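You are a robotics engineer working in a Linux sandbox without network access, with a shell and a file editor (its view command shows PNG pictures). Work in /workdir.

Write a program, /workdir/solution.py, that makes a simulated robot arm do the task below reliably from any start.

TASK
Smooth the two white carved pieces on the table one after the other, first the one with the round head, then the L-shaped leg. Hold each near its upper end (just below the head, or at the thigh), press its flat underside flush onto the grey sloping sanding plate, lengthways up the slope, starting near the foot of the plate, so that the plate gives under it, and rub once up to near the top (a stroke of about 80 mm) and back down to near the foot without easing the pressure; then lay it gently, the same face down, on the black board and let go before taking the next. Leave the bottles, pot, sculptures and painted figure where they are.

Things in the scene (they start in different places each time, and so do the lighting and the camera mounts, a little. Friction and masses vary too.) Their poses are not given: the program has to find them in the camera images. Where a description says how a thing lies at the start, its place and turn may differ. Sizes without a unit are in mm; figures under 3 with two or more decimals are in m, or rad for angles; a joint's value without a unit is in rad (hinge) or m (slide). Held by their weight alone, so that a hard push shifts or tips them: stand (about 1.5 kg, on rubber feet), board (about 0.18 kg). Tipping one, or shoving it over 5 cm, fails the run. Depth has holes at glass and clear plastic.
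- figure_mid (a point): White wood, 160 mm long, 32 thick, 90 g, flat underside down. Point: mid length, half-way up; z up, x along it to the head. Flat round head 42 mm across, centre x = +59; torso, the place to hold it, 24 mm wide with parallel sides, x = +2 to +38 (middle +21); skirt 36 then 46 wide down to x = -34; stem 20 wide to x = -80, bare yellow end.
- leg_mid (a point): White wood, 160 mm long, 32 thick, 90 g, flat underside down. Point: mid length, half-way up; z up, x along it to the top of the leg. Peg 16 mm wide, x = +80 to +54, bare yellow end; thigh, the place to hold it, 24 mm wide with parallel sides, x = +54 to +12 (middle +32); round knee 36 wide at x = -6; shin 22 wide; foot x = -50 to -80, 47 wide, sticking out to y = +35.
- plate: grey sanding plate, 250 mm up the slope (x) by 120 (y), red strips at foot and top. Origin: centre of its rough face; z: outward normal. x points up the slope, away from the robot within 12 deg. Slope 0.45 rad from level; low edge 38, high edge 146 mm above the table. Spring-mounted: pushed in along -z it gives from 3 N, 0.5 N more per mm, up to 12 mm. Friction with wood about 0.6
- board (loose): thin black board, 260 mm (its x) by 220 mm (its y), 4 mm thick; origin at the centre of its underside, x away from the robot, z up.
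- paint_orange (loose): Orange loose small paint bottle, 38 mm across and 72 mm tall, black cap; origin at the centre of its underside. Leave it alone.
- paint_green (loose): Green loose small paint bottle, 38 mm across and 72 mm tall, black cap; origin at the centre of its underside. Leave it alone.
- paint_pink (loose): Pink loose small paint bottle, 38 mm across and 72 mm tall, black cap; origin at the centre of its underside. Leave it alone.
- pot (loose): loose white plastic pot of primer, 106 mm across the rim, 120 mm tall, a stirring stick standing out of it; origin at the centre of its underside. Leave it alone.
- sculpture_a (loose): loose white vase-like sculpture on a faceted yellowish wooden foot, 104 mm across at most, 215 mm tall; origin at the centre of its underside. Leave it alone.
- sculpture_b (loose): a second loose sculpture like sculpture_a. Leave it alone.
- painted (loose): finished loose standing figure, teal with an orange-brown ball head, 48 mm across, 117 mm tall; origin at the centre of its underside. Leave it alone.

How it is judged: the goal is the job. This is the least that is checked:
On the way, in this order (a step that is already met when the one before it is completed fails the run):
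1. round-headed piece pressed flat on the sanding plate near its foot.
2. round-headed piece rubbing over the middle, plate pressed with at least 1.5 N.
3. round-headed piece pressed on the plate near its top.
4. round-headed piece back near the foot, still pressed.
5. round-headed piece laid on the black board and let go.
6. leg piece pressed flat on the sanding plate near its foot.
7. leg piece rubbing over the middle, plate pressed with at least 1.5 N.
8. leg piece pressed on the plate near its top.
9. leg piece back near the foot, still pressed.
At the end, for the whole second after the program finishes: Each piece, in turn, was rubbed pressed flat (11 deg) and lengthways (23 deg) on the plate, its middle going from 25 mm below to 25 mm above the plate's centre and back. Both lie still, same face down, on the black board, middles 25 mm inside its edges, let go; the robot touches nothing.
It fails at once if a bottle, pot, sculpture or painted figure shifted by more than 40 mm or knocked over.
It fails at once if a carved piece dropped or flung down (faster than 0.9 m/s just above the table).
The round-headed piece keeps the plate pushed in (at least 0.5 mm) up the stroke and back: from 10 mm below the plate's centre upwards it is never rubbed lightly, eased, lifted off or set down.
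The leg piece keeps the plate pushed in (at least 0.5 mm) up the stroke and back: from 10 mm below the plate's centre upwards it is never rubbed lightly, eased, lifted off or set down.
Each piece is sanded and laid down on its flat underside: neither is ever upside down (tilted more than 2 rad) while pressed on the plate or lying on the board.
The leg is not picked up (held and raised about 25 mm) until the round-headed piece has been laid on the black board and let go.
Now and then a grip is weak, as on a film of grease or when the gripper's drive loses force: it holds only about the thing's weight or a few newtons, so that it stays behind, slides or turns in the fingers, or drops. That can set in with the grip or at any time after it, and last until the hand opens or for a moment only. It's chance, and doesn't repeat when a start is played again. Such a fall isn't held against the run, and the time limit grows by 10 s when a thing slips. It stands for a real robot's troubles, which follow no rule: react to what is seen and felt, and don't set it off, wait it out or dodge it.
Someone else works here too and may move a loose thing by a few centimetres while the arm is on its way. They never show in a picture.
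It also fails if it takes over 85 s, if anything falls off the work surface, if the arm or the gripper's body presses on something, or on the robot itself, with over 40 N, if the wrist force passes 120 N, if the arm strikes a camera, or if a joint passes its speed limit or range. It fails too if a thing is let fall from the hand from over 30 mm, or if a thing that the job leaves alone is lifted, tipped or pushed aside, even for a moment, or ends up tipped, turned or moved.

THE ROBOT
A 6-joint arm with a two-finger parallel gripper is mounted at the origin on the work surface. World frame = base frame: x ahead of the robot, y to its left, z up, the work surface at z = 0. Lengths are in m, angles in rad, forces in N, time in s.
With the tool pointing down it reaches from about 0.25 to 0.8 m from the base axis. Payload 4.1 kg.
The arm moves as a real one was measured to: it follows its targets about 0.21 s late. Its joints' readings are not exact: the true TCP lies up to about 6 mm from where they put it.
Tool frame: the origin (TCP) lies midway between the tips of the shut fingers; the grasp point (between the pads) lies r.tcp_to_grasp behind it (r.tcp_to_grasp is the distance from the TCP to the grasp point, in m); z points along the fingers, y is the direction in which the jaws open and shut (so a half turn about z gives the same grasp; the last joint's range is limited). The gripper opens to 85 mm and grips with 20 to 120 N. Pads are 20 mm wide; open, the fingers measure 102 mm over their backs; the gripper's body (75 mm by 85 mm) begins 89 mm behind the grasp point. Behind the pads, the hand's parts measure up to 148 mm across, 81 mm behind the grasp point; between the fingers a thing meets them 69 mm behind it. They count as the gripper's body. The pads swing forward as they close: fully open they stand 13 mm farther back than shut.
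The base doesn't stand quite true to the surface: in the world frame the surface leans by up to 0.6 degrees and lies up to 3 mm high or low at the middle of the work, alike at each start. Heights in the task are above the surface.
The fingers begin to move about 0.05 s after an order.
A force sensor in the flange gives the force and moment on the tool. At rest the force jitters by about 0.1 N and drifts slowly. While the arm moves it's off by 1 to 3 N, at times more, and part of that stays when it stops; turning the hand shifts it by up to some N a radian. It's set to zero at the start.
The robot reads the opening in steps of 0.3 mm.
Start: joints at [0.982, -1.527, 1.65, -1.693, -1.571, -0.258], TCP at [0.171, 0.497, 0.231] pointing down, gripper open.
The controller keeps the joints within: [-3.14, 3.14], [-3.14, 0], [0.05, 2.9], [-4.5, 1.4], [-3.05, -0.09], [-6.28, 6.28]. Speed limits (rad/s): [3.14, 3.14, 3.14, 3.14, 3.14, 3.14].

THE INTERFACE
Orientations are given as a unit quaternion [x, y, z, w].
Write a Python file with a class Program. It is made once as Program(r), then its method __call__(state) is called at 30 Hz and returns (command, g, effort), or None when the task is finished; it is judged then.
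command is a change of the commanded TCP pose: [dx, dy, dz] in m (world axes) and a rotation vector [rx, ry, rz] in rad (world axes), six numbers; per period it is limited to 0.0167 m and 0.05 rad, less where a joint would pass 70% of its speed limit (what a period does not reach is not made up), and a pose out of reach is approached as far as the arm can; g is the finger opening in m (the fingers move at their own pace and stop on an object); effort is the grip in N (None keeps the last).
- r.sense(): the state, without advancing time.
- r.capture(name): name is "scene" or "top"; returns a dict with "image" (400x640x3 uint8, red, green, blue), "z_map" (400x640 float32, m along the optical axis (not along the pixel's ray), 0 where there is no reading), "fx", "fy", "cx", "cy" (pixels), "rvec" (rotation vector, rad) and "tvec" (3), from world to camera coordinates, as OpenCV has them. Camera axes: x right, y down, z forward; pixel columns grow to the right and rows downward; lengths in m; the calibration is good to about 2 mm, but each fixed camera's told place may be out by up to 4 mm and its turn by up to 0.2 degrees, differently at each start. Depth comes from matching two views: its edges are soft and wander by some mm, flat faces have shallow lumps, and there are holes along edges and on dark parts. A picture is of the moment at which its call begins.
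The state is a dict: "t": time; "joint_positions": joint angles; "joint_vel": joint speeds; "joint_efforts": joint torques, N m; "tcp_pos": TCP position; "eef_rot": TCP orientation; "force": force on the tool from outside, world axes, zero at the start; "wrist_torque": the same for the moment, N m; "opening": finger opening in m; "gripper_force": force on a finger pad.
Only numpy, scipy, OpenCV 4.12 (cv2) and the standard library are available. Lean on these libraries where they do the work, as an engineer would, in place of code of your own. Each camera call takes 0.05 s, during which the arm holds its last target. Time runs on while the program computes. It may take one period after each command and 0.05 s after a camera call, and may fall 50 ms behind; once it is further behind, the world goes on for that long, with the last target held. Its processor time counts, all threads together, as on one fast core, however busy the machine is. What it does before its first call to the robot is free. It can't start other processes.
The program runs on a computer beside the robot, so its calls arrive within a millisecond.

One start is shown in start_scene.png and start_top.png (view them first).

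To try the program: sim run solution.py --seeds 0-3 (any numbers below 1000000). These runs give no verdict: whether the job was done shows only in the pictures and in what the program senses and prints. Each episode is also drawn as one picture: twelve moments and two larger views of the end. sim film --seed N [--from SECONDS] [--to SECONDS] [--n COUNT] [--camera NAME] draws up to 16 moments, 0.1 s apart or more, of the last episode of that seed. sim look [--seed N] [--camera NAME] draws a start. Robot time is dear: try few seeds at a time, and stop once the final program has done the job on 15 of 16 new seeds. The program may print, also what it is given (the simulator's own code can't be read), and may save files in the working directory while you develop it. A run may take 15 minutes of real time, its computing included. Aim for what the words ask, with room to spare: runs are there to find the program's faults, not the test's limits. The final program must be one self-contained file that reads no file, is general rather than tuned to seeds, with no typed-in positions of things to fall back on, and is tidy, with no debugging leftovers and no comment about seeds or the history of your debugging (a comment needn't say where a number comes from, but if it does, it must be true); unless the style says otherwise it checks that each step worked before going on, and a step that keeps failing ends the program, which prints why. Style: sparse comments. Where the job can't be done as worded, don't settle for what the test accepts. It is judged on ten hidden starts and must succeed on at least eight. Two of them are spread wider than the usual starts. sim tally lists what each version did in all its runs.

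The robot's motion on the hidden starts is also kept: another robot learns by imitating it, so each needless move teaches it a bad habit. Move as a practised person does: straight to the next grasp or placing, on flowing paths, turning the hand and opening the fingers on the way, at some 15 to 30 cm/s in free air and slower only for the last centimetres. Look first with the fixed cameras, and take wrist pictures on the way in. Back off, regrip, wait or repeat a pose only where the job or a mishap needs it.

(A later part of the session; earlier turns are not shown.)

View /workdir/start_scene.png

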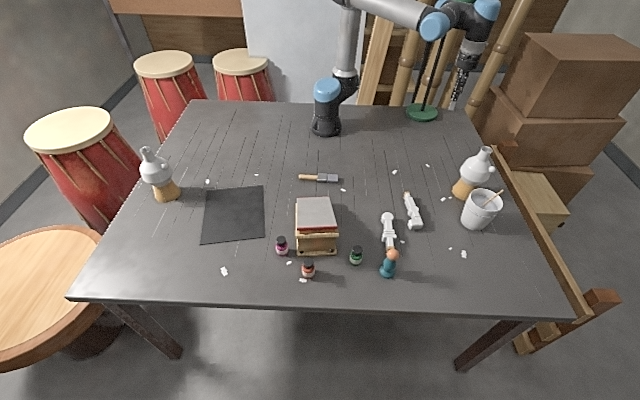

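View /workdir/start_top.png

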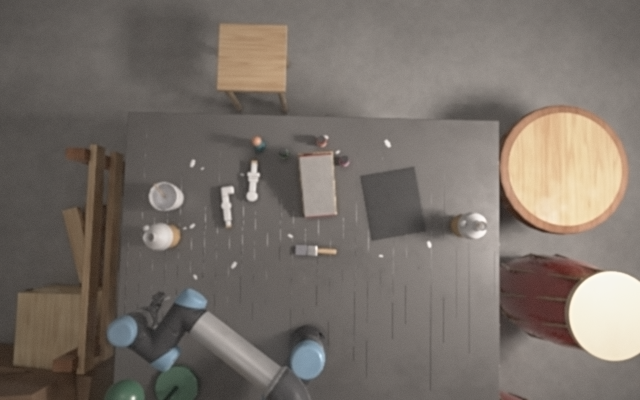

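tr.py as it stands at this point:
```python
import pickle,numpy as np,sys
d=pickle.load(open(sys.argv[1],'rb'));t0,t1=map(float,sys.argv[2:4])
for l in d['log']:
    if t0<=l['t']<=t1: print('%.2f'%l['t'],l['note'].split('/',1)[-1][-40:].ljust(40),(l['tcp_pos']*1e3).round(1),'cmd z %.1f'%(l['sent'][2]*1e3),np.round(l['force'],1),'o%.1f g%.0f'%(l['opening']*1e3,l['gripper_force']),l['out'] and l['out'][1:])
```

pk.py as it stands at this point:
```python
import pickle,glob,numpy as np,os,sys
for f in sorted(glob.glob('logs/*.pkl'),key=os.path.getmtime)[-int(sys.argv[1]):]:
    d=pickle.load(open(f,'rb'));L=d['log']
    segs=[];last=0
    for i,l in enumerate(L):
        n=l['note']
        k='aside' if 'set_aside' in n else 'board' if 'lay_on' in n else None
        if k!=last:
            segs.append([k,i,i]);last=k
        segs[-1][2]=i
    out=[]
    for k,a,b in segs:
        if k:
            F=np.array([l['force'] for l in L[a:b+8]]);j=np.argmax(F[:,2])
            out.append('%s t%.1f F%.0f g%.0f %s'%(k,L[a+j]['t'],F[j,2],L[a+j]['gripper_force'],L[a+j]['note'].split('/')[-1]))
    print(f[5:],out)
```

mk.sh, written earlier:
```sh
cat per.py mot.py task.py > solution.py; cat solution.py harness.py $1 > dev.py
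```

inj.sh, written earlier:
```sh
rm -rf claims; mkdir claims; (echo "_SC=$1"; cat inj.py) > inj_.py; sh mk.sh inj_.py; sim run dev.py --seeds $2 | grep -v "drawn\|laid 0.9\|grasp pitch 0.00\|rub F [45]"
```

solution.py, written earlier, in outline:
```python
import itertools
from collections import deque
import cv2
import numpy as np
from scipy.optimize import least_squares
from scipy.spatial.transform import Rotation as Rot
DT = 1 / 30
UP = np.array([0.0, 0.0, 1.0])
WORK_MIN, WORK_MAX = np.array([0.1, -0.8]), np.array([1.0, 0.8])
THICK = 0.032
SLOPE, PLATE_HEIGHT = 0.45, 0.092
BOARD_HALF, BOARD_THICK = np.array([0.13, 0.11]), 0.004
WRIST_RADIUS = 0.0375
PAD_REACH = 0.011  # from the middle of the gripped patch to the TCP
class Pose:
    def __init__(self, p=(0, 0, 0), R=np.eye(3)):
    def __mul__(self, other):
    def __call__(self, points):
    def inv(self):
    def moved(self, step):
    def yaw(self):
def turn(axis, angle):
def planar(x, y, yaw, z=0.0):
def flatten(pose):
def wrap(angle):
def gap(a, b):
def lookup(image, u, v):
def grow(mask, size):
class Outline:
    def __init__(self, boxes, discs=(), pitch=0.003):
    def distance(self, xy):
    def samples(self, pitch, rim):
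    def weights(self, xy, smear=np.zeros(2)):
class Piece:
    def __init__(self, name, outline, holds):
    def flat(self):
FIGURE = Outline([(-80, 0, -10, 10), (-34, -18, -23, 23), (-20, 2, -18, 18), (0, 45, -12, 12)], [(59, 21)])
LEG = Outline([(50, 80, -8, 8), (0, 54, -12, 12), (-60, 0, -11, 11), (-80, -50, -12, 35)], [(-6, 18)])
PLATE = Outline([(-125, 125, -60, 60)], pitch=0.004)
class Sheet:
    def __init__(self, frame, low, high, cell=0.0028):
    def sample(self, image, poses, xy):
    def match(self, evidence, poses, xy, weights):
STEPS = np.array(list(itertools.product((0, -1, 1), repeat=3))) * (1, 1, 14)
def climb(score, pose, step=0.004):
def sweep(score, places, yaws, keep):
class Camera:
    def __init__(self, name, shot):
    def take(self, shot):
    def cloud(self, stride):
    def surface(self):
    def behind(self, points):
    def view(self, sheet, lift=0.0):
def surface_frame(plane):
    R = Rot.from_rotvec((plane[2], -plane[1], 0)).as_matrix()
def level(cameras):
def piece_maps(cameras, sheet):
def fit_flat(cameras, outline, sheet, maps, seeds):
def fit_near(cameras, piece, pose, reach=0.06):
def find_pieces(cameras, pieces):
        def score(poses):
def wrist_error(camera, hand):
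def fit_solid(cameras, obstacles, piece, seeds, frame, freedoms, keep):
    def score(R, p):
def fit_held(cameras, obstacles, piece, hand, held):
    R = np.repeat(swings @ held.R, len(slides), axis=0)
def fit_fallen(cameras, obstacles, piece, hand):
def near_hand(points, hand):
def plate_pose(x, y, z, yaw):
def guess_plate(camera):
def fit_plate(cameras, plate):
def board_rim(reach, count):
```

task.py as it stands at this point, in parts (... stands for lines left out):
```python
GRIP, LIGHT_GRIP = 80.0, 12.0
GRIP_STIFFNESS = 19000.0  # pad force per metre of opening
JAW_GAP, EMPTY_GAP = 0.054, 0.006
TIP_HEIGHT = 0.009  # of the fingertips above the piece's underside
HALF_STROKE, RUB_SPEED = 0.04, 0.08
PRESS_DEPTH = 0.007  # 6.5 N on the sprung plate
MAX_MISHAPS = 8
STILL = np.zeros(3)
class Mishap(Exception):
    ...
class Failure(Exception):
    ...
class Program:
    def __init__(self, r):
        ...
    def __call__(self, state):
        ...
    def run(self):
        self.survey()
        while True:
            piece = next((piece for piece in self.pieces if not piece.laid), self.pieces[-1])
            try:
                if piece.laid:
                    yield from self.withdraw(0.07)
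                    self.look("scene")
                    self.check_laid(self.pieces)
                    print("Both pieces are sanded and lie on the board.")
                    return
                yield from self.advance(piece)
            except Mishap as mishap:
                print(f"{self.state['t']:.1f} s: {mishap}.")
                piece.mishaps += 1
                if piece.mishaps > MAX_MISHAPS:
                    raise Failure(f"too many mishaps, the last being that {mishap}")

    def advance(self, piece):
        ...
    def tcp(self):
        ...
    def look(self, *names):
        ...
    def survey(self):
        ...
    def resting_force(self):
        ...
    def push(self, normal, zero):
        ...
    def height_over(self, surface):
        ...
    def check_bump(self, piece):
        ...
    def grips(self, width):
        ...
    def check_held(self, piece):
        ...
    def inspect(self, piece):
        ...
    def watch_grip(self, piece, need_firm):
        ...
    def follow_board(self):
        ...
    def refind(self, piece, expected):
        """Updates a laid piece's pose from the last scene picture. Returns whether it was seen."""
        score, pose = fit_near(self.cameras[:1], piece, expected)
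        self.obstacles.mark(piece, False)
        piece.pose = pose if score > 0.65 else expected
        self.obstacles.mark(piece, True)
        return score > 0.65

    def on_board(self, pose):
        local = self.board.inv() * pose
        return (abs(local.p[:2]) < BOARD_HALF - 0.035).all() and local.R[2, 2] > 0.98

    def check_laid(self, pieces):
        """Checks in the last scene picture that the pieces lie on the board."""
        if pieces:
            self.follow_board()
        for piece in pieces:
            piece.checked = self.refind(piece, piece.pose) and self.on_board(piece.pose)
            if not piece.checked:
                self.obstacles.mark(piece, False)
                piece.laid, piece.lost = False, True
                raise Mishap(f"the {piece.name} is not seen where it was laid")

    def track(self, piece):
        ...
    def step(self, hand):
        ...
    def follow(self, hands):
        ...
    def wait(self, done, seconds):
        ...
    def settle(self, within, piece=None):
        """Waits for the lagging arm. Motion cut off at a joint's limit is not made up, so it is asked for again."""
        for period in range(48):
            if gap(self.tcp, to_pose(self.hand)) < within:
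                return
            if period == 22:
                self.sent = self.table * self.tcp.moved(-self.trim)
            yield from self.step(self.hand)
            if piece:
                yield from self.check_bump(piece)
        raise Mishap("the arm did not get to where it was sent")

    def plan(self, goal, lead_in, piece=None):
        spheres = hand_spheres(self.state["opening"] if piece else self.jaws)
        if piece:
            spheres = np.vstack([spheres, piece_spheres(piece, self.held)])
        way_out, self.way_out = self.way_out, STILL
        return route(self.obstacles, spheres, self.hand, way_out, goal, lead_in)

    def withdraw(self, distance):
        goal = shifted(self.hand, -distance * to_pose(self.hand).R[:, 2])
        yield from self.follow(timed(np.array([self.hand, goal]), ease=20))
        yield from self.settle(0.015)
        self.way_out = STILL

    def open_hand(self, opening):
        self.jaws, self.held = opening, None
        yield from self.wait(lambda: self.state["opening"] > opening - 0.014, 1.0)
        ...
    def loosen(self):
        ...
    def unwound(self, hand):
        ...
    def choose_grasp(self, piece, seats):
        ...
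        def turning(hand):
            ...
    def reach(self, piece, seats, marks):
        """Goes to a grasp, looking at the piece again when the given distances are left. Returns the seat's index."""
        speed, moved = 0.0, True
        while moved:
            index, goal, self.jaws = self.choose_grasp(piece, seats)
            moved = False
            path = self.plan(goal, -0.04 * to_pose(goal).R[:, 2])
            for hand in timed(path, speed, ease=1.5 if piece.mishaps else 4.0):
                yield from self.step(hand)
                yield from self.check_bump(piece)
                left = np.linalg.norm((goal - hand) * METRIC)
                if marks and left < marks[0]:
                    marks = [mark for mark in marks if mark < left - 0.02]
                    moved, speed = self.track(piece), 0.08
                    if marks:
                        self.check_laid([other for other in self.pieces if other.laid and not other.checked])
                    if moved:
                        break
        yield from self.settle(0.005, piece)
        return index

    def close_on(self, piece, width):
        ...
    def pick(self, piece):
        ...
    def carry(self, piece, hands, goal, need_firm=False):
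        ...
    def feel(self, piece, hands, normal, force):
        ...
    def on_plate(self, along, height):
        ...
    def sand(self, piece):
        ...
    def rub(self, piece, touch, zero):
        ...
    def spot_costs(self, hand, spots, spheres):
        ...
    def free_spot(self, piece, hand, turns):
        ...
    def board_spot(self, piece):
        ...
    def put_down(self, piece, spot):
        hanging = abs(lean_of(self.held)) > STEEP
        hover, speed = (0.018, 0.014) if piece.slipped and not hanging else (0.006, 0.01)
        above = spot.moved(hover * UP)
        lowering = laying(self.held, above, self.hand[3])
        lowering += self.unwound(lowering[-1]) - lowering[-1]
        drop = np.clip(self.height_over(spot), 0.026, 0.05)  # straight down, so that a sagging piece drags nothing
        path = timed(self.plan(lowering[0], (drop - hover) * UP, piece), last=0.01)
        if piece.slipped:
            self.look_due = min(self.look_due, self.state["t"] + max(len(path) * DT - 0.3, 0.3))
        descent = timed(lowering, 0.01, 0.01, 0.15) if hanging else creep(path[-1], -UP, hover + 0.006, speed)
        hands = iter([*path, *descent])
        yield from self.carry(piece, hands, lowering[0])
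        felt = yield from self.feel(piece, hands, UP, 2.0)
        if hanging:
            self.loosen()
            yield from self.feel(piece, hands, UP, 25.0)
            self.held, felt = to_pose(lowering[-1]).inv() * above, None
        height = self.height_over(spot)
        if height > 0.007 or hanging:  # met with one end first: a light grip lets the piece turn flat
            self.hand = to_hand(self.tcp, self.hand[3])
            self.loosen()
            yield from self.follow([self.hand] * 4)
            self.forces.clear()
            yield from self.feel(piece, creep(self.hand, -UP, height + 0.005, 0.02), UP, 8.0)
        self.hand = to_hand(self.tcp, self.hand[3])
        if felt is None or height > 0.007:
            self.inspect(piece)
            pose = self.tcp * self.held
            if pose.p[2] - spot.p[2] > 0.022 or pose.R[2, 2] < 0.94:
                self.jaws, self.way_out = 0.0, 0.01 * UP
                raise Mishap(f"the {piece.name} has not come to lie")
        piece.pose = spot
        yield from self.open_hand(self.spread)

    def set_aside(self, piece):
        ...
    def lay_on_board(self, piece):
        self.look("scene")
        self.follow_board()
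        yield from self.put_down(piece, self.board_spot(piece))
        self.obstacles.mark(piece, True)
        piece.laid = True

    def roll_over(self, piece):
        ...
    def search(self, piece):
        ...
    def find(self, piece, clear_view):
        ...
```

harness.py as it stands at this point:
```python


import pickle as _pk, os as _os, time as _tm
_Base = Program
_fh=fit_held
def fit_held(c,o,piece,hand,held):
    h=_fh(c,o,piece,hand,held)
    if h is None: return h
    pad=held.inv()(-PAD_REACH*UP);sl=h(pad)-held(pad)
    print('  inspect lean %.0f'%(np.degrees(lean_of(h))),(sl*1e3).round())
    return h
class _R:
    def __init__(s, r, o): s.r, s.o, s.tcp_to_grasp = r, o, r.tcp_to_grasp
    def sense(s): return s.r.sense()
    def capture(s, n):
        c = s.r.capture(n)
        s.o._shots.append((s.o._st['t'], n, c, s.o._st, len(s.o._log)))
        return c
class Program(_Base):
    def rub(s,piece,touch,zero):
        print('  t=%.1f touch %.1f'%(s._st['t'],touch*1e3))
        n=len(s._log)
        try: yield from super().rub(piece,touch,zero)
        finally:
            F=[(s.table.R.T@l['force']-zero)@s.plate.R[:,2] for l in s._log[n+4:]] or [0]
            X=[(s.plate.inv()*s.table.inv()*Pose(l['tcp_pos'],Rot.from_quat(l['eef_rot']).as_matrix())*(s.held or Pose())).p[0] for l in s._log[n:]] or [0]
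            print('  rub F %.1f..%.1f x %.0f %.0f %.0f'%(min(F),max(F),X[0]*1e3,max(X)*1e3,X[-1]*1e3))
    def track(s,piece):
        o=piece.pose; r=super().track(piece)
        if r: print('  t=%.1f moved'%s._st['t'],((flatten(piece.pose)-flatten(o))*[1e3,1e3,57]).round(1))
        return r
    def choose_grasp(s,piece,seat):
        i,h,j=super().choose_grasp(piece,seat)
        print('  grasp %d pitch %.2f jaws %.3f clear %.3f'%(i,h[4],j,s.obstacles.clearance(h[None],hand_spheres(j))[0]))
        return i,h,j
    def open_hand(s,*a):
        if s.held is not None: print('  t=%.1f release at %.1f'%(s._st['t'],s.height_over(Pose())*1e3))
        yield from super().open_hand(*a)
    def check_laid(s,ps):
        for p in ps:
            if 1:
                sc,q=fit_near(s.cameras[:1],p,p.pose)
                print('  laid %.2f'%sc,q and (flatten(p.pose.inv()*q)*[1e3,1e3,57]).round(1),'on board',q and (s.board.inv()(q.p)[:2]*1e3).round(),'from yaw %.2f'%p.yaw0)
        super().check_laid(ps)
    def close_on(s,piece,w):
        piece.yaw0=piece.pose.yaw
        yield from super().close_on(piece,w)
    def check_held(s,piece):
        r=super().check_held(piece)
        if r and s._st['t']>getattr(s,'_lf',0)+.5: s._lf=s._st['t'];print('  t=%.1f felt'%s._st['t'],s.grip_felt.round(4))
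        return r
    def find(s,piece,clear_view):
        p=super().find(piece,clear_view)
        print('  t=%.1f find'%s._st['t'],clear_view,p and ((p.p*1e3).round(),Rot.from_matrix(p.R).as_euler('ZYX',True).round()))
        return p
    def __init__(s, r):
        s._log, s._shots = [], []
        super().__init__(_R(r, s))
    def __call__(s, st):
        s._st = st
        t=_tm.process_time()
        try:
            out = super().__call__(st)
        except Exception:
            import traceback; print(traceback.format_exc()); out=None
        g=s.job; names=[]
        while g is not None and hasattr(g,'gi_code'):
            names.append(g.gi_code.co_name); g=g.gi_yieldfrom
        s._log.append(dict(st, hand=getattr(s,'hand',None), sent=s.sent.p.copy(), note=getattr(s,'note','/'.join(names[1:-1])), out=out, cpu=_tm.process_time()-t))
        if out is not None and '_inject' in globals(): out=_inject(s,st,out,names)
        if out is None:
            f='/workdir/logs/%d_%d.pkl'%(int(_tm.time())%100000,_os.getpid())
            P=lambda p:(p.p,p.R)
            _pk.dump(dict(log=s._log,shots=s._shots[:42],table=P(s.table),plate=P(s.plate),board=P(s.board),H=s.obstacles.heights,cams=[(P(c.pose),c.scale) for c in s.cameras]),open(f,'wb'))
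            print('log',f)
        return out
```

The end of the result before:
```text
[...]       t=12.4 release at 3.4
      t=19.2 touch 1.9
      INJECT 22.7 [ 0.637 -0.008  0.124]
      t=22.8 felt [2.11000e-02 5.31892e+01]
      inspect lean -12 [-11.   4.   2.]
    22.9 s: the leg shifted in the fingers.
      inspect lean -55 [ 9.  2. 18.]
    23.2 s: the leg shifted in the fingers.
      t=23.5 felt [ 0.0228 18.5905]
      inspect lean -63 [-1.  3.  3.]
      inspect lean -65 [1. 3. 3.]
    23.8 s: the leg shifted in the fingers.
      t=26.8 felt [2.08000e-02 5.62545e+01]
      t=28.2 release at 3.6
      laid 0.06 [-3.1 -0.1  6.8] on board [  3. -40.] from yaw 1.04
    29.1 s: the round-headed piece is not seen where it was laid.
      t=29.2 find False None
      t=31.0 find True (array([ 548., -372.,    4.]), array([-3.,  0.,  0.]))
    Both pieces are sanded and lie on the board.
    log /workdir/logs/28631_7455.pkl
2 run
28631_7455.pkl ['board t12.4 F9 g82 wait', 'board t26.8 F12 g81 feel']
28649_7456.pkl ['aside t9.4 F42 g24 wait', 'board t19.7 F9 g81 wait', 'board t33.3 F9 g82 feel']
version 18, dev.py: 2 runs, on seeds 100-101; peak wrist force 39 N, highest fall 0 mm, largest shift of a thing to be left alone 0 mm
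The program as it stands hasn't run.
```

```bash
cd /workdir && OMP_NUM_THREADS=1 python3 - <<'E'
import pickle,cv2,numpy as np
ims=[]
for f,t0 in (('28649_7456',35),('28631_7455',28.9)):
    d=pickle.load(open(f'logs/{f}.pkl','rb'))
    s=[x for x in d['shots'] if x[1]=='scene' and x[0]>t0]
    for x in (s[0],s[-1]): ims.append(cv2.resize(x[2]['image'][40:260,100:360,::-1],None,fx=1.5,fy=1.5))
cv2.imwrite('o2.png',np.hstack(ims))
E
OMP_NUM_THREADS=1 python3 tr.py logs/28649_7456.pkl 8.5 9.6
```

View /workdir/o2.png

```text
8.50 set_aside/put_down/feel                  [ 537.5 -155.7   19.7] cmd z 16.5 [-2.8  1.6 -0.3] o18.8 g86 (0.0, 80.0)
8.53 set_aside/put_down/feel                  [ 537.4 -155.7   19.3] cmd z 16.0 [-2.5  1.6 -0.3] o18.8 g86 (0.0, 80.0)
8.57 set_aside/put_down/feel                  [ 537.4 -155.7   18.8] cmd z 15.5 [-2.7  1.3 -0.3] o18.8 g86 (0.0, 80.0)
8.60 set_aside/put_down/feel                  [ 537.4 -155.7   18.3] cmd z 15.1 [-2.3  1.5  0.7] o18.8 g86 (0.0, 80.0)
8.63 set_aside/put_down/feel                  [ 537.5 -155.7   17.9] cmd z 14.6 [-2.   1.6  2.2] o18.8 g86 (0.0, 80.0)
8.67 set_aside/put_down/follow                [ 537.6 -155.8   17.6] cmd z 17.6 [-1.4  1.7  3.5] o18.8 g86 (0.02273334953628088, 80.0)
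8.70 set_aside/put_down/follow                [ 537.6 -155.8   17.2] cmd z 17.6 [-1.2  2.   4.8] o18.8 g86 (0.02273334953628088, 80.0)
8.73 set_aside/put_down/follow                [ 537.7 -155.8   16.8] cmd z 17.6 [-1.5  1.8  4.5] o20.5 g62 (0.02273334953628088, 80.0)
8.77 set_aside/put_down/follow                [ 537.6 -155.8   16.7] cmd z 17.6 [-1.3  1.6  3.5] o22.4 g25 (0.02273334953628088, 80.0)
8.80 set_aside/put_down/feel                  [ 537.6 -155.8   16.7] cmd z 16.9 [-1.7  1.6  2.6] o22.8 g21 (0.02273334953628088, 80.0)
8.83 set_aside/put_down/feel                  [ 537.6 -155.8   16.8] cmd z 16.2 [-2.3  1.8  2.4] o22.8 g20 (0.02273334953628088, 80.0)
8.87 set_aside/put_down/feel                  [ 537.6 -155.8   17. ] cmd z 15.6 [-2.5  1.6  1.9] o22.8 g20 (0.02273334953628088, 80.0)
8.90 set_aside/put_down/feel                  [ 537.6 -155.8   17. ] cmd z 14.9 [-2.6  1.8  1.9] o22.8 g20 (0.02273334953628088, 80.0)
8.93 set_aside/put_down/feel                  [ 537.6 -155.8   17. ] cmd z 14.2 [-2.6  1.9  2.3] o22.8 g20 (0.02273334953628088, 80.0)
8.97 set_aside/put_down/feel                  [ 537.6 -155.8   16.8] cmd z 13.6 [-2.1  2.   2.6] o22.8 g20 (0.02273334953628088, 80.0)
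9.00 set_aside/put_down/feel                  [ 537.7 -155.8   16.6] cmd z 12.9 [-1.7  1.7  3. ] o22.8 g20 (0.02273334953628088, 80.0)
9.03 set_aside/put_down/feel                  [ 537.7 -155.8   16.3] cmd z 12.2 [-1.6  1.8  3.5] o22.8 g20 (0.02273334953628088, 80.0)
9.07 set_aside/put_down/feel                  [ 537.7 -155.8   15.8] cmd z 11.6 [-1.7  1.5  3.4] o22.8 g20 (0.02273334953628088, 80.0)
9.10 set_aside/put_down/feel                  [ 537.7 -155.9   15.4] cmd z 10.9 [-2.1  1.7  3.2] o22.8 g20 (0.02273334953628088, 80.0)
9.13 set_aside/put_down/feel                  [ 537.7 -155.8   14.8] cmd z 10.2 [-2.1  1.4  3.1] o22.8 g20 (0.02273334953628088, 80.0)
9.17 set_aside/put_down/feel                  [ 537.7 -155.8   14.3] cmd z 9.6 [-2.1  1.5  3. ] o22.8 g20 (0.02273334953628088, 80.0)
9.20 set_aside/put_down/feel                  [ 537.7 -155.9   13.6] cmd z 8.9 [-1.7  1.3  3.4] o22.8 g20 (0.02273334953628088, 80.0)
9.23 set_aside/put_down/feel                  [ 537.7 -155.9   13. ] cmd z 8.2 [-1.7  1.6  3.3] o22.8 g20 (0.02273334953628088, 80.0)
9.27 set_aside/put_down/feel                  [ 537.7 -155.8   12.3] cmd z 7.6 [-1.6  1.5  3.1] o22.8 g20 (0.02273334953628088, 80.0)
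9.30 set_aside/put_down/feel                  [ 537.7 -155.8   11.7] cmd z 6.9 [-1.8  1.2  4. ] o22.8 g20 (0.02273334953628088, 80.0)
9.33 _aside/put_down/open_hand/open_hand/wait [ 537.8 -155.9   11.4] cmd z 11.4 [-9.9  4.6 28.3] o22.8 g23 (np.float64(0.054), 80.0)
9.42 _aside/put_down/open_hand/open_hand/wait [ 538.5 -156.4   11.1] cmd z 11.4 [-13.2   5.9  42.1] o22.8 g24 (np.float64(0.054), 80.0)
9.45 _aside/put_down/open_hand/open_hand/wait [ 538.7 -156.5   10.9] cmd z 11.4 [-0.9  1.   4.9] o24.4 g0 (np.float64(0.054), 80.0)
9.48 _aside/put_down/open_hand/open_hand/wait [ 538.1 -156.1   10. ] cmd z 11.4 [-3.   1.6 -0.3] o28.9 g0 (np.float64(0.054), 80.0)
9.52 _aside/put_down/open_hand/open_hand/wait [ 537.7 -155.8    9.6] cmd z 11.4 [-2.9  1.8 -0.2] o33.8 g0 (np.float64(0.054), 80.0)
9.55 _aside/put_down/open_hand/open_hand/wait [ 537.6 -155.8    9.7] cmd z 11.4 [-2.6  1.6  0. ] o38.7 g0 (np.float64(0.054), 80.0)
9.58 search/withdraw/follow                   [ 537.6 -155.8   10. ] cmd z 12.4 [-2.3  1.4  0.3] o43.9 g0 (np.float64(0.054), 80.0)
```

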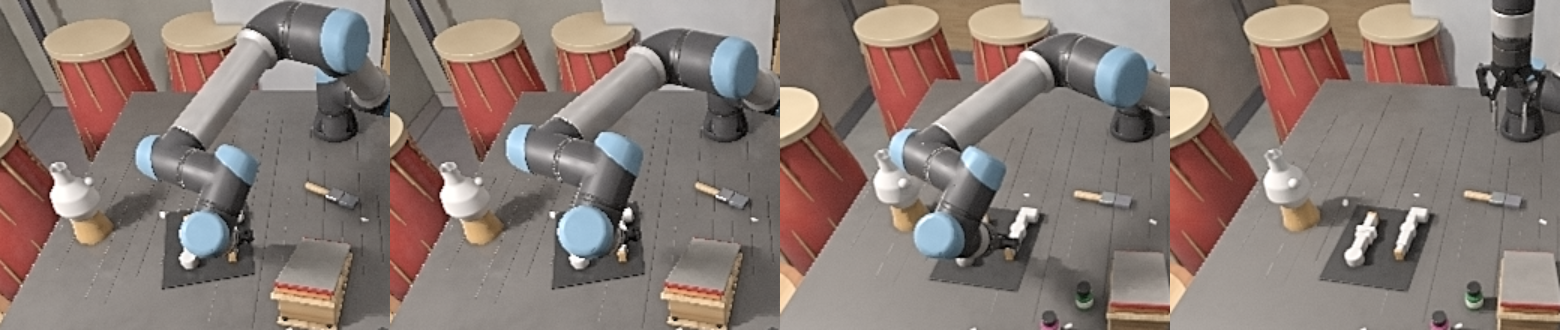

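```bash
cd /workdir && python3 - <<'E'
def sub(f,a,b,n=1):
    s=open(f).read(); assert s.count(a)==n,(f,a,s.count(a)); open(f,'w').write(s.replace(a,b))
f='task.py'
sub(f,'''                    yield from self.withdraw(0.07)
                    self.look("scene")
                    self.check_laid(self.pieces)
''','''                    if self.way_out.any():
                        yield from self.withdraw(0.07, upright=True)
                    self.look("scene")
                    self.check_laid()
''')
sub(f,'''    def check_laid(self, pieces):
        """Checks in the last scene picture that the pieces lie on the board."""
        if pieces:
''','''    def check_laid(self):
        """Checks in the last scene picture that what was laid on the board does lie there."""
        pieces = [piece for piece in self.pieces if piece.laid and not piece.checked]
        if pieces:
''')
sub(f,'self.check_laid([other for other in self.pieces if other.laid and not other.checked])','self.check_laid()')
sub(f,'''        self.obstacles.mark(piece, True)
        piece.laid = True
''','''        self.obstacles.mark(piece, True)
        piece.laid = True
        for each in self.pieces:
            each.checked = False
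''')
sub(f,'''    def withdraw(self, distance):
        goal = shifted(self.hand, -distance * to_pose(self.hand).R[:, 2])
        yield from self.follow(timed(np.array([self.hand, goal]), ease=20))
''','''    def withdraw(self, distance, upright=False):
        clear = shifted(self.hand, -distance * to_pose(self.hand).R[:, 2])
        goal = np.r_[clear[:4], 0, 0] if upright and np.hypot(*clear[4:]) > 0.15 else clear
        yield from self.follow(timed(np.array([self.hand, clear, goal]), ease=20))
''')
sub(f,'''            if period == 22:
                self.sent = self.table * self.tcp.moved(-self.trim)
            yield from self.step(self.hand)
            if piece:
                yield from self.check_bump(piece)
''','''            if period == 22:
                self.sent = self.table * self.tcp.moved(-self.trim)
            yield from self.step(self.hand)
            if piece:
                yield from self.check_bump(piece)
        self.sent, self.hand = self.table * self.tcp.moved(-self.trim), to_hand(self.tcp, self.hand[3])
''')
sub(f,'height + 0.005, 0.02), UP, 8.0)','height + 0.005, 0.014), UP, 8.0)')
sub('harness.py','''    def check_laid(s,ps):
        for p in ps:
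            if 1:
''','''    def check_laid(s):
        for p in s.pieces:
            if p.laid and not p.checked:
''')
sub('harness.py','super().check_laid(ps)','super().check_laid()')
E
sh mk.sh; python3 - <<'E'
from solution import *
h=np.array([.5,0,.01,0,0,0.]);c=shifted(h,.07*UP)
print(len(timed(np.array([h,c,c]),ease=20)),len(timed(np.array([h,c]),ease=20)),np.isfinite(timed(np.array([h,c,c]),ease=20)).all())
E
sh inj.sh "[(1,'put_down',0.8,.02402,17),(0,'put_down',1.3,.02402,17),(1,'put_down',1.5,.02402,15)]" 100-102; OMP_NUM_THREADS=1 python3 pk.py 3; sim tally | tail -2
```

```text
17 17 True
seed 100: ran (26.21 s, 0.47 s of it while the program computed)
  peaks (forces smoothed over 0.04 s; joint_speed as a share of its limit): {'wrist_N': 16.11, 'joint_speed': 0.43}
  printed:
    SCENARIO (0, 'put_down', 1.3, 0.02402, 17)
      t=6.3 touch 0.5
      INJECT 10.3 [ 0.562 -0.218  0.111]
      t=10.4 felt [2.11000e-02 5.46504e+01]
      t=11.0 felt [0.0228 0.    ]
    11.2 s: the round-headed piece slipped out of the fingers.
      t=11.8 find False (array([ 533., -302.,    4.]), array([20.,  0.,  0.]))
      t=18.3 touch 1.0
      t=24.0 release at 4.9
    Both pieces are sanded and lie on the board.
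    log /workdir/logs/28712_12227.pkl
seed 101: ran (25.76 s, 0.42 s of it while the program computed)
  peaks (forces smoothed over 0.04 s; joint_speed as a share of its limit): {'wrist_N': 17.36, 'joint_speed': 0.45}
  printed:
    SCENARIO (1, 'put_down', 1.5, 0.02402, 15)
      t=6.2 touch 1.3
      t=12.3 release at 3.4
      t=19.1 touch 1.8
      INJECT 23.3 [ 0.599 -0.192  0.103]
      t=23.4 felt [2.11000e-02 5.31162e+01]
      inspect lean -14 [-3.  2. 16.]
    23.5 s: the leg shifted in the fingers.
      t=24.1 felt [0.0228 0.    ]
    24.2 s: the leg slipped out of the fingers.
      t=24.2 find False (array([ 560., -266.,    4.]), array([-5.,  0.,  0.]))
    Both pieces are sanded and lie on the board.
    log /workdir/logs/28708_12229.pkl
seed 102: ran (31.77 s, 0.41 s of it while the program computed)
  peaks (forces smoothed over 0.04 s; joint_speed as a share of its limit): {'wrist_N': 16.43, 'joint_speed': 0.55}; upsets: ['figure was moved 26 mm at 1.8 s']
  printed:
    SCENARIO (1, 'put_down', 0.8, 0.02402, 17)
      t=2.1 moved [-25.2   9.1  -0.4]
      t=6.9 touch 1.4
      t=12.5 release at 7.2
      t=19.6 touch 1.9
      INJECT 23.1 [0.477 0.024 0.123]
      t=23.2 felt [2.0800e-02 5.5857e+01]
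      inspect lean -7 [-19.  -1.   4.]
    23.3 s: the leg shifted in the fingers.
      inspect lean -32 [ 5. -9. -8.]
    23.7 s: the leg shifted in the fingers.
      t=24.0 felt [ 0.0228 19.0845]
      inspect lean -65 [ 6.  7. 28.]
    24.0 s: the leg shifted in the fingers.
      t=26.9 felt [2.08000e-02 5.54271e+01]
      t=28.8 release at 2.3
      laid 0.85 [-2.5  4.8 -1.6] on board [-23.  65.] from yaw -1.33
    Both pieces are sanded and lie on the board.
    log /workdir/logs/28714_12228.pkl
3 run
28708_12229.pkl ['board t12.3 F9 g82 wait', 'board t21.9 F5 g79 carry']
28712_12227.pkl ['board t9.1 F5 g81 carry', 'board t24.1 F9 g80 wait']
28714_12228.pkl ['board t12.5 F6 g80 wait', 'board t28.9 F19 g15 wait']
version 19, dev.py: 3 runs, on seeds 100-102; peak wrist force 17 N, highest fall 32 mm, largest shift of a thing to be left alone 0 mm
The program as it stands hasn't run.
```

```bash
cd /workdir && sh mk.sh; md5sum solution.py; awk 'length>120' solution.py; sim run solution.py --seeds 200-203 | grep -v drawn; sim tally | tail -1
```

```text
a1ff9d738a589889c6375d2d441bf398  solution.py
seed 200: ran (27.24 s, 0.39 s of it while the program computed)
  peaks (forces smoothed over 0.04 s; joint_speed as a share of its limit): {'wrist_N': 11.32, 'joint_speed': 0.33}
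  printed:
    Both pieces are sanded and lie on the board.
seed 201: ran (32.7 s, 0.5 s of it while the program computed)
  peaks (forces smoothed over 0.04 s; joint_speed as a share of its limit): {'wrist_N': 12.95, 'joint_speed': 0.47}
  printed:
    3.5 s: the grip gave way.
    Both pieces are sanded and lie on the board.
seed 202: ran (37.37 s, 0.6 s of it while the program computed)
  peaks (forces smoothed over 0.04 s; joint_speed as a share of its limit): {'wrist_N': 21.18, 'joint_speed': 0.53}
  printed:
    3.9 s: the round-headed piece shifted in the fingers.
    22.3 s: the grip gave way.
    Both pieces are sanded and lie on the board.
seed 203: ran (29.16 s, 0.39 s of it while the program computed)
  peaks (forces smoothed over 0.04 s; joint_speed as a share of its limit): {'wrist_N': 14.41, 'joint_speed': 0.57}; upsets: ['figure was moved 23 mm at 2.1 s']
  printed:
    Both pieces are sanded and lie on the board.
4 run
version 20, solution.py as it stands: 4 runs, on seeds 200-203; peak wrist force 21 N, highest fall 0 mm, largest shift of a thing to be left alone 0 mm
```

```bash
cd /workdir && sim run solution.py --seeds 204-207 | grep -v drawn; sim tally | tail -1
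```

```text
seed 204: ran (27.91 s, 0.36 s of it while the program computed)
  peaks (forces smoothed over 0.04 s; joint_speed as a share of its limit): {'wrist_N': 13.48, 'joint_speed': 0.39}
  printed:
    Both pieces are sanded and lie on the board.
seed 205: ran (33.84 s, 0.49 s of it while the program computed)
  peaks (forces smoothed over 0.04 s; joint_speed as a share of its limit): {'wrist_N': 27.0, 'joint_speed': 0.37}; upsets: ['figure was moved 21 mm at 1.6 s']
  printed:
    3.8 s: the grip gave way.
    Both pieces are sanded and lie on the board.
seed 206: ran (34.97 s, 0.48 s of it while the program computed)
  peaks (forces smoothed over 0.04 s; joint_speed as a share of its limit): {'wrist_N': 11.55, 'joint_speed': 0.56}; upsets: ['figure was moved 22 mm at 2.1 s']
  printed:
    Both pieces are sanded and lie on the board.
seed 207: ran (27.7 s, 0.35 s of it while the program computed)
  peaks (forces smoothed over 0.04 s; joint_speed as a share of its limit): {'wrist_N': 12.32, 'joint_speed': 0.48}; upsets: ['figure was moved 16 mm at 1.8 s']
  printed:
    Both pieces are sanded and lie on the board.
4 run
version 20, solution.py as it stands: 8 runs, on seeds 200-207; peak wrist force 27 N, highest fall 0 mm, largest shift of a thing to be left alone 0 mm
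```

```bash
cd /workdir && sim run solution.py --seeds 208-211 | grep -v drawn; sim tally | tail -1; cat > ends.py <<'E'
import cv2,numpy as np,glob,sys,os
ims=[]
for s in range(int(sys.argv[1]),int(sys.argv[2])+1):
    im=cv2.imread(max(glob.glob(f'pics/film_*_{s}.png'),key=os.path.getmtime))[675:,600:][60:350].copy()
    cv2.putText(im,str(s),(5,25),0,.8,(0,255,255),2);ims.append(im)
ims+=[ims[0]*0]*(-len(ims)%3)
cv2.imwrite('o2.png',np.vstack([np.hstack(ims[i:i+3]) for i in range(0,len(ims),3)]))
E
python3 ends.py 200 211; ls pics/film_*_206.png
```

View /workdir/o2.png

```text
seed 208: ran (26.32 s, 0.38 s of it while the program computed)
  peaks (forces smoothed over 0.04 s; joint_speed as a share of its limit): {'wrist_N': 12.26, 'joint_speed': 0.44}
  printed:
    Both pieces are sanded and lie on the board.
seed 209: ran (26.28 s, 0.37 s of it while the program computed)
  peaks (forces smoothed over 0.04 s; joint_speed as a share of its limit): {'wrist_N': 15.6, 'joint_speed': 0.27}
  printed:
    Both pieces are sanded and lie on the board.
seed 210: ran (27.22 s, 0.36 s of it while the program computed)
  peaks (forces smoothed over 0.04 s; joint_speed as a share of its limit): {'wrist_N': 12.52, 'joint_speed': 0.6}; upsets: ['figure was moved 23 mm at 1.7 s']
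  printed:
    Both pieces are sanded and lie on the board.
seed 211: ran (28.52 s, 0.35 s of it while the program computed)
  peaks (forces smoothed over 0.04 s; joint_speed as a share of its limit): {'wrist_N': 14.76, 'joint_speed': 0.54}; upsets: ['figure was moved 22 mm at 2.0 s']
  printed:
    Both pieces are sanded and lie on the board.
4 run
version 20, solution.py as it stands: 12 runs, on seeds 200-211; peak wrist force 27 N, highest fall 0 mm, largest shift of a thing to be left alone 0 mm
pics/film_82_206.png
```

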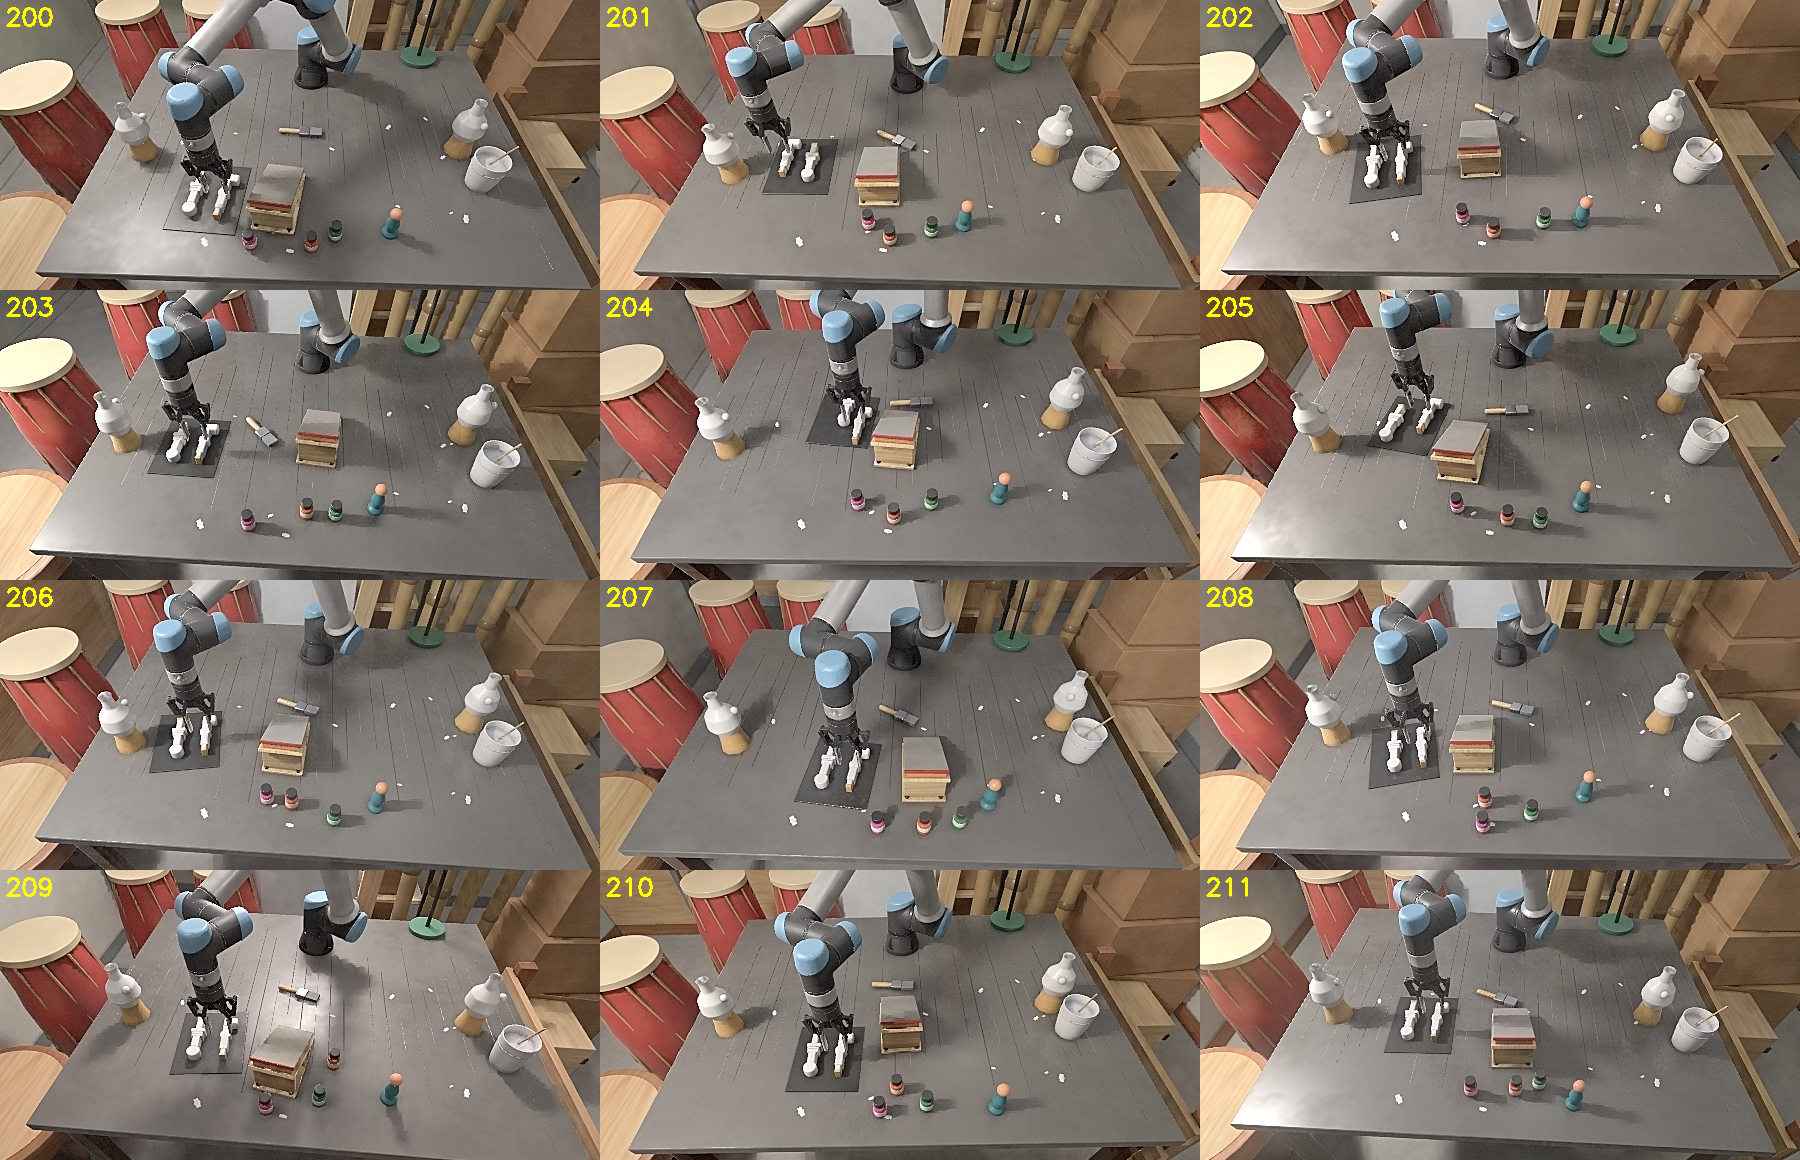

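```bash
cd /workdir && md5sum solution.py; sim tally | tail -1; sim run solution.py --seeds 212-215 | grep -v drawn; sim tally | tail -1; python3 ends.py 212 215
```

View /workdir/o2.png

View /workdir/pics/film_82_206.png

```text
a1ff9d738a589889c6375d2d441bf398  solution.py
version 20, solution.py as it stands: 12 runs, on seeds 200-211; peak wrist force 27 N, highest fall 0 mm, largest shift of a thing to be left alone 0 mm
seed 212: ran (27.32 s, 0.4 s of it while the program computed)
  peaks (forces smoothed over 0.04 s; joint_speed as a share of its limit): {'wrist_N': 9.18, 'joint_speed': 0.23}
  printed:
    Both pieces are sanded and lie on the board.
seed 213: ran (27.71 s, 0.39 s of it while the program computed)
  peaks (forces smoothed over 0.04 s; joint_speed as a share of its limit): {'wrist_N': 9.18, 'joint_speed': 0.32}
  printed:
    Both pieces are sanded and lie on the board.
seed 214: ran (28.91 s, 0.41 s of it while the program computed)
  peaks (forces smoothed over 0.04 s; joint_speed as a share of its limit): {'wrist_N': 12.59, 'joint_speed': 0.5}; upsets: ['figure was moved 24 mm at 1.7 s']
  printed:
    Both pieces are sanded and lie on the board.
seed 215: ran (26.51 s, 0.41 s of it while the program computed)
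  peaks (forces smoothed over 0.04 s; joint_speed as a share of its limit): {'wrist_N': 8.02, 'joint_speed': 0.26}; upsets: ['figure was moved 25 mm at 1.6 s']
  printed:
    Both pieces are sanded and lie on the board.
4 run
version 20, solution.py as it stands: 16 runs, on seeds 200-215; peak wrist force 27 N, highest fall 0 mm, largest shift of a thing to be left alone 0 mm
```

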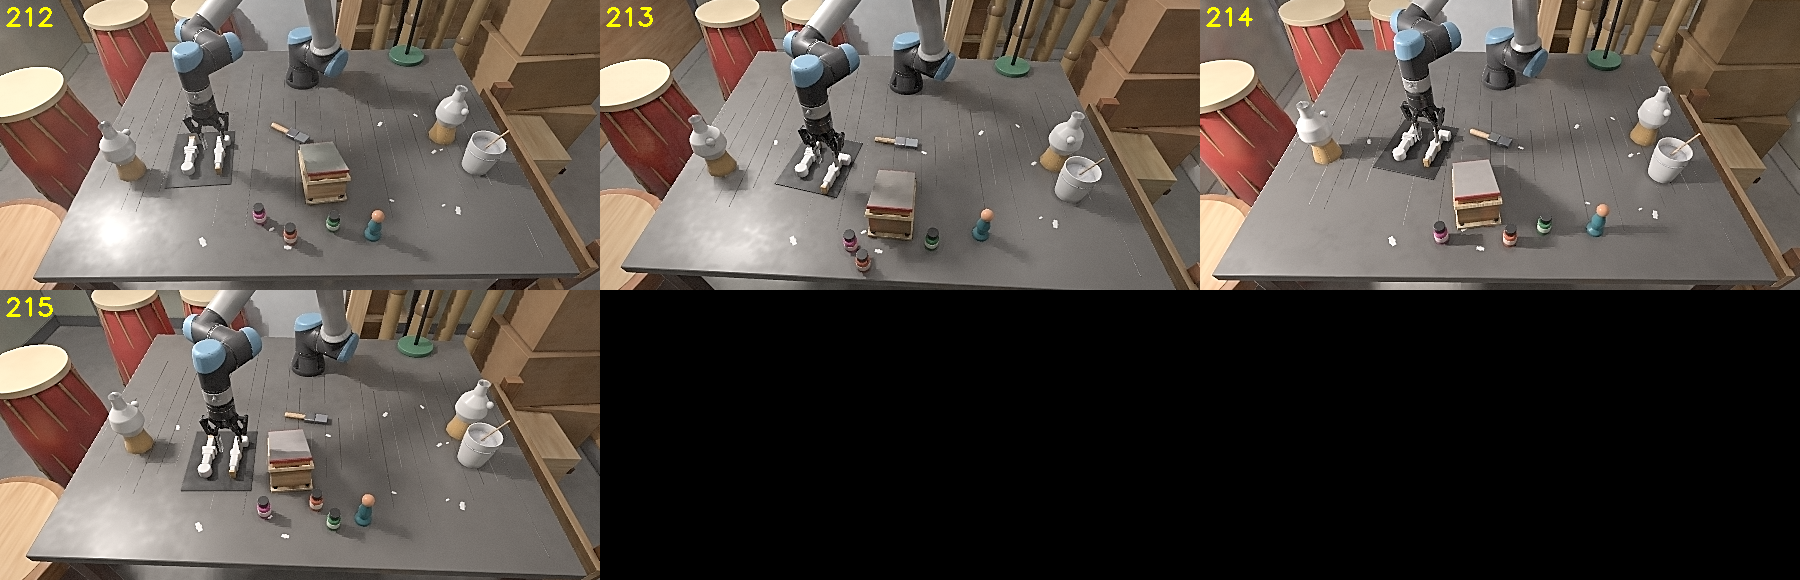

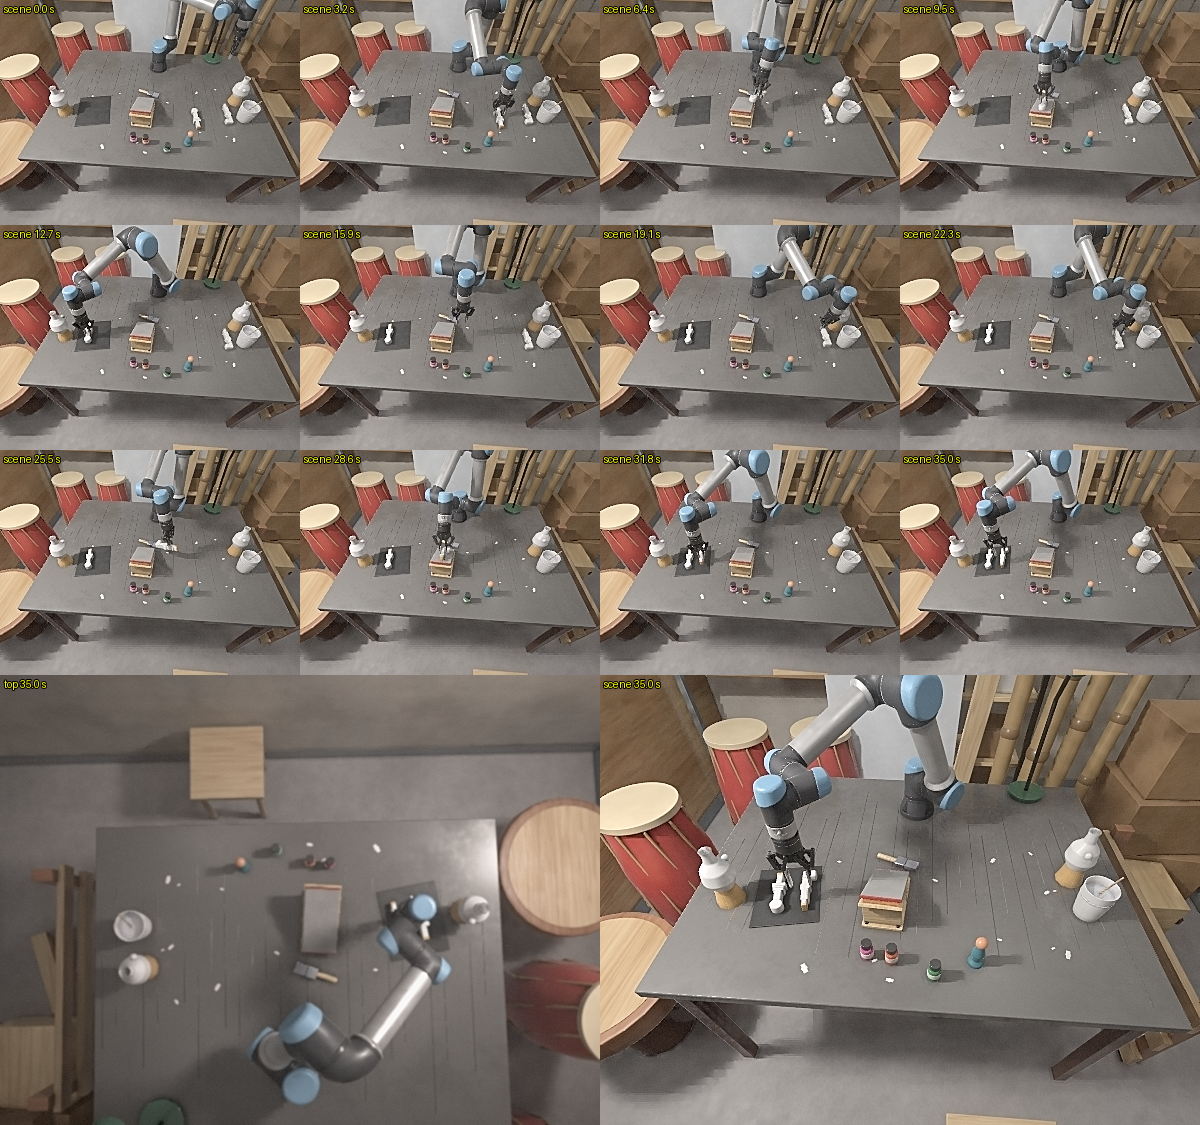

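```bash
cd /workdir && md5sum solution.py; wc -l solution.py; grep -n "^import\|^from" solution.py; grep -n "open(\|pickle\|print(" solution.py; grep -n "#" solution.py | grep -v -- "-----"
```

```text
a1ff9d738a589889c6375d2d441bf398  solution.py
1265 solution.py
5:import itertools
6:from collections import deque
8:import cv2
9:import numpy as np
10:from scipy.optimize import least_squares
11:from scipy.spatial.transform import Rotation as Rot
695:            print(f"Stopped: {failure}.")
708:                    print("Both pieces are sanded and lie on the board.")
712:                print(f"{self.state['t']:.1f} s: {mishap}.")
1261:            print(f"Both faces of the {piece.name} look alike; its underside is a guess.")
20:PAD_REACH = 0.011  # from the middle of the gripped patch to the TCP
242:    mean = np.mean(planes, axis=0) * (0.5, 1, 1)  # the surface is known to lie close to z = 0
478:# A hand pose is six numbers: the TCP's x, y, z, then yaw (not wrapped), pitch and roll away from pointing down.
482:METRIC = np.array([1, 1, 1, 0.21, 0.21, 0.21])  # metres of travel that a radian of turn counts for
484:STEEP = 0.5  # a piece swung further than this in the fingers counts as hanging
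485:TURN_SPANS = ((0, 1), (0.35, 1), (0, 0.7))  # parts of a path over which the hand may do its turning
539:        # Depth misses the rims of tall things and the stick in the pot.
657:GRIP_STIFFNESS = 19000.0  # pad force per metre of opening
659:TIP_HEIGHT = 0.009  # of the fingertips above the piece's underside
661:PRESS_DEPTH = 0.007  # 6.5 N on the sprung plate
680:        self.spread = JAW_GAP  # the opening with which the piece was taken and is let go
681:        self.held = None  # the piece's pose in the tool frame while it is gripped
683:        self.way_out = STILL  # the straight lead with which the next path has to begin
684:        self.trim = self.trim_wanted = STILL  # from the hand's place by its joints to its place as seen
685:        self.touch, self.odd_touch = 0.0, np.inf  # heights over the seen plate at which it was felt
686:        self.caution = 0.0  # room added round a grasp after a bump
758:        if offsets:  # each camera is taken to be half to blame for their disagreement
970:                spheres = hand_spheres(width + spare)[0 if piece.flat else 2:]  # on a slope the tips have to come close
1078:        # A piece that has slid or swung meets the plate early or late; the same reading twice is the plate itself.
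1154:        drop = np.clip(self.height_over(spot), 0.026, 0.05)  # straight down, so that a sagging piece drags nothing
1167:        if height > 0.007 or hanging:  # met with one end first: a light grip lets the piece turn flat
```

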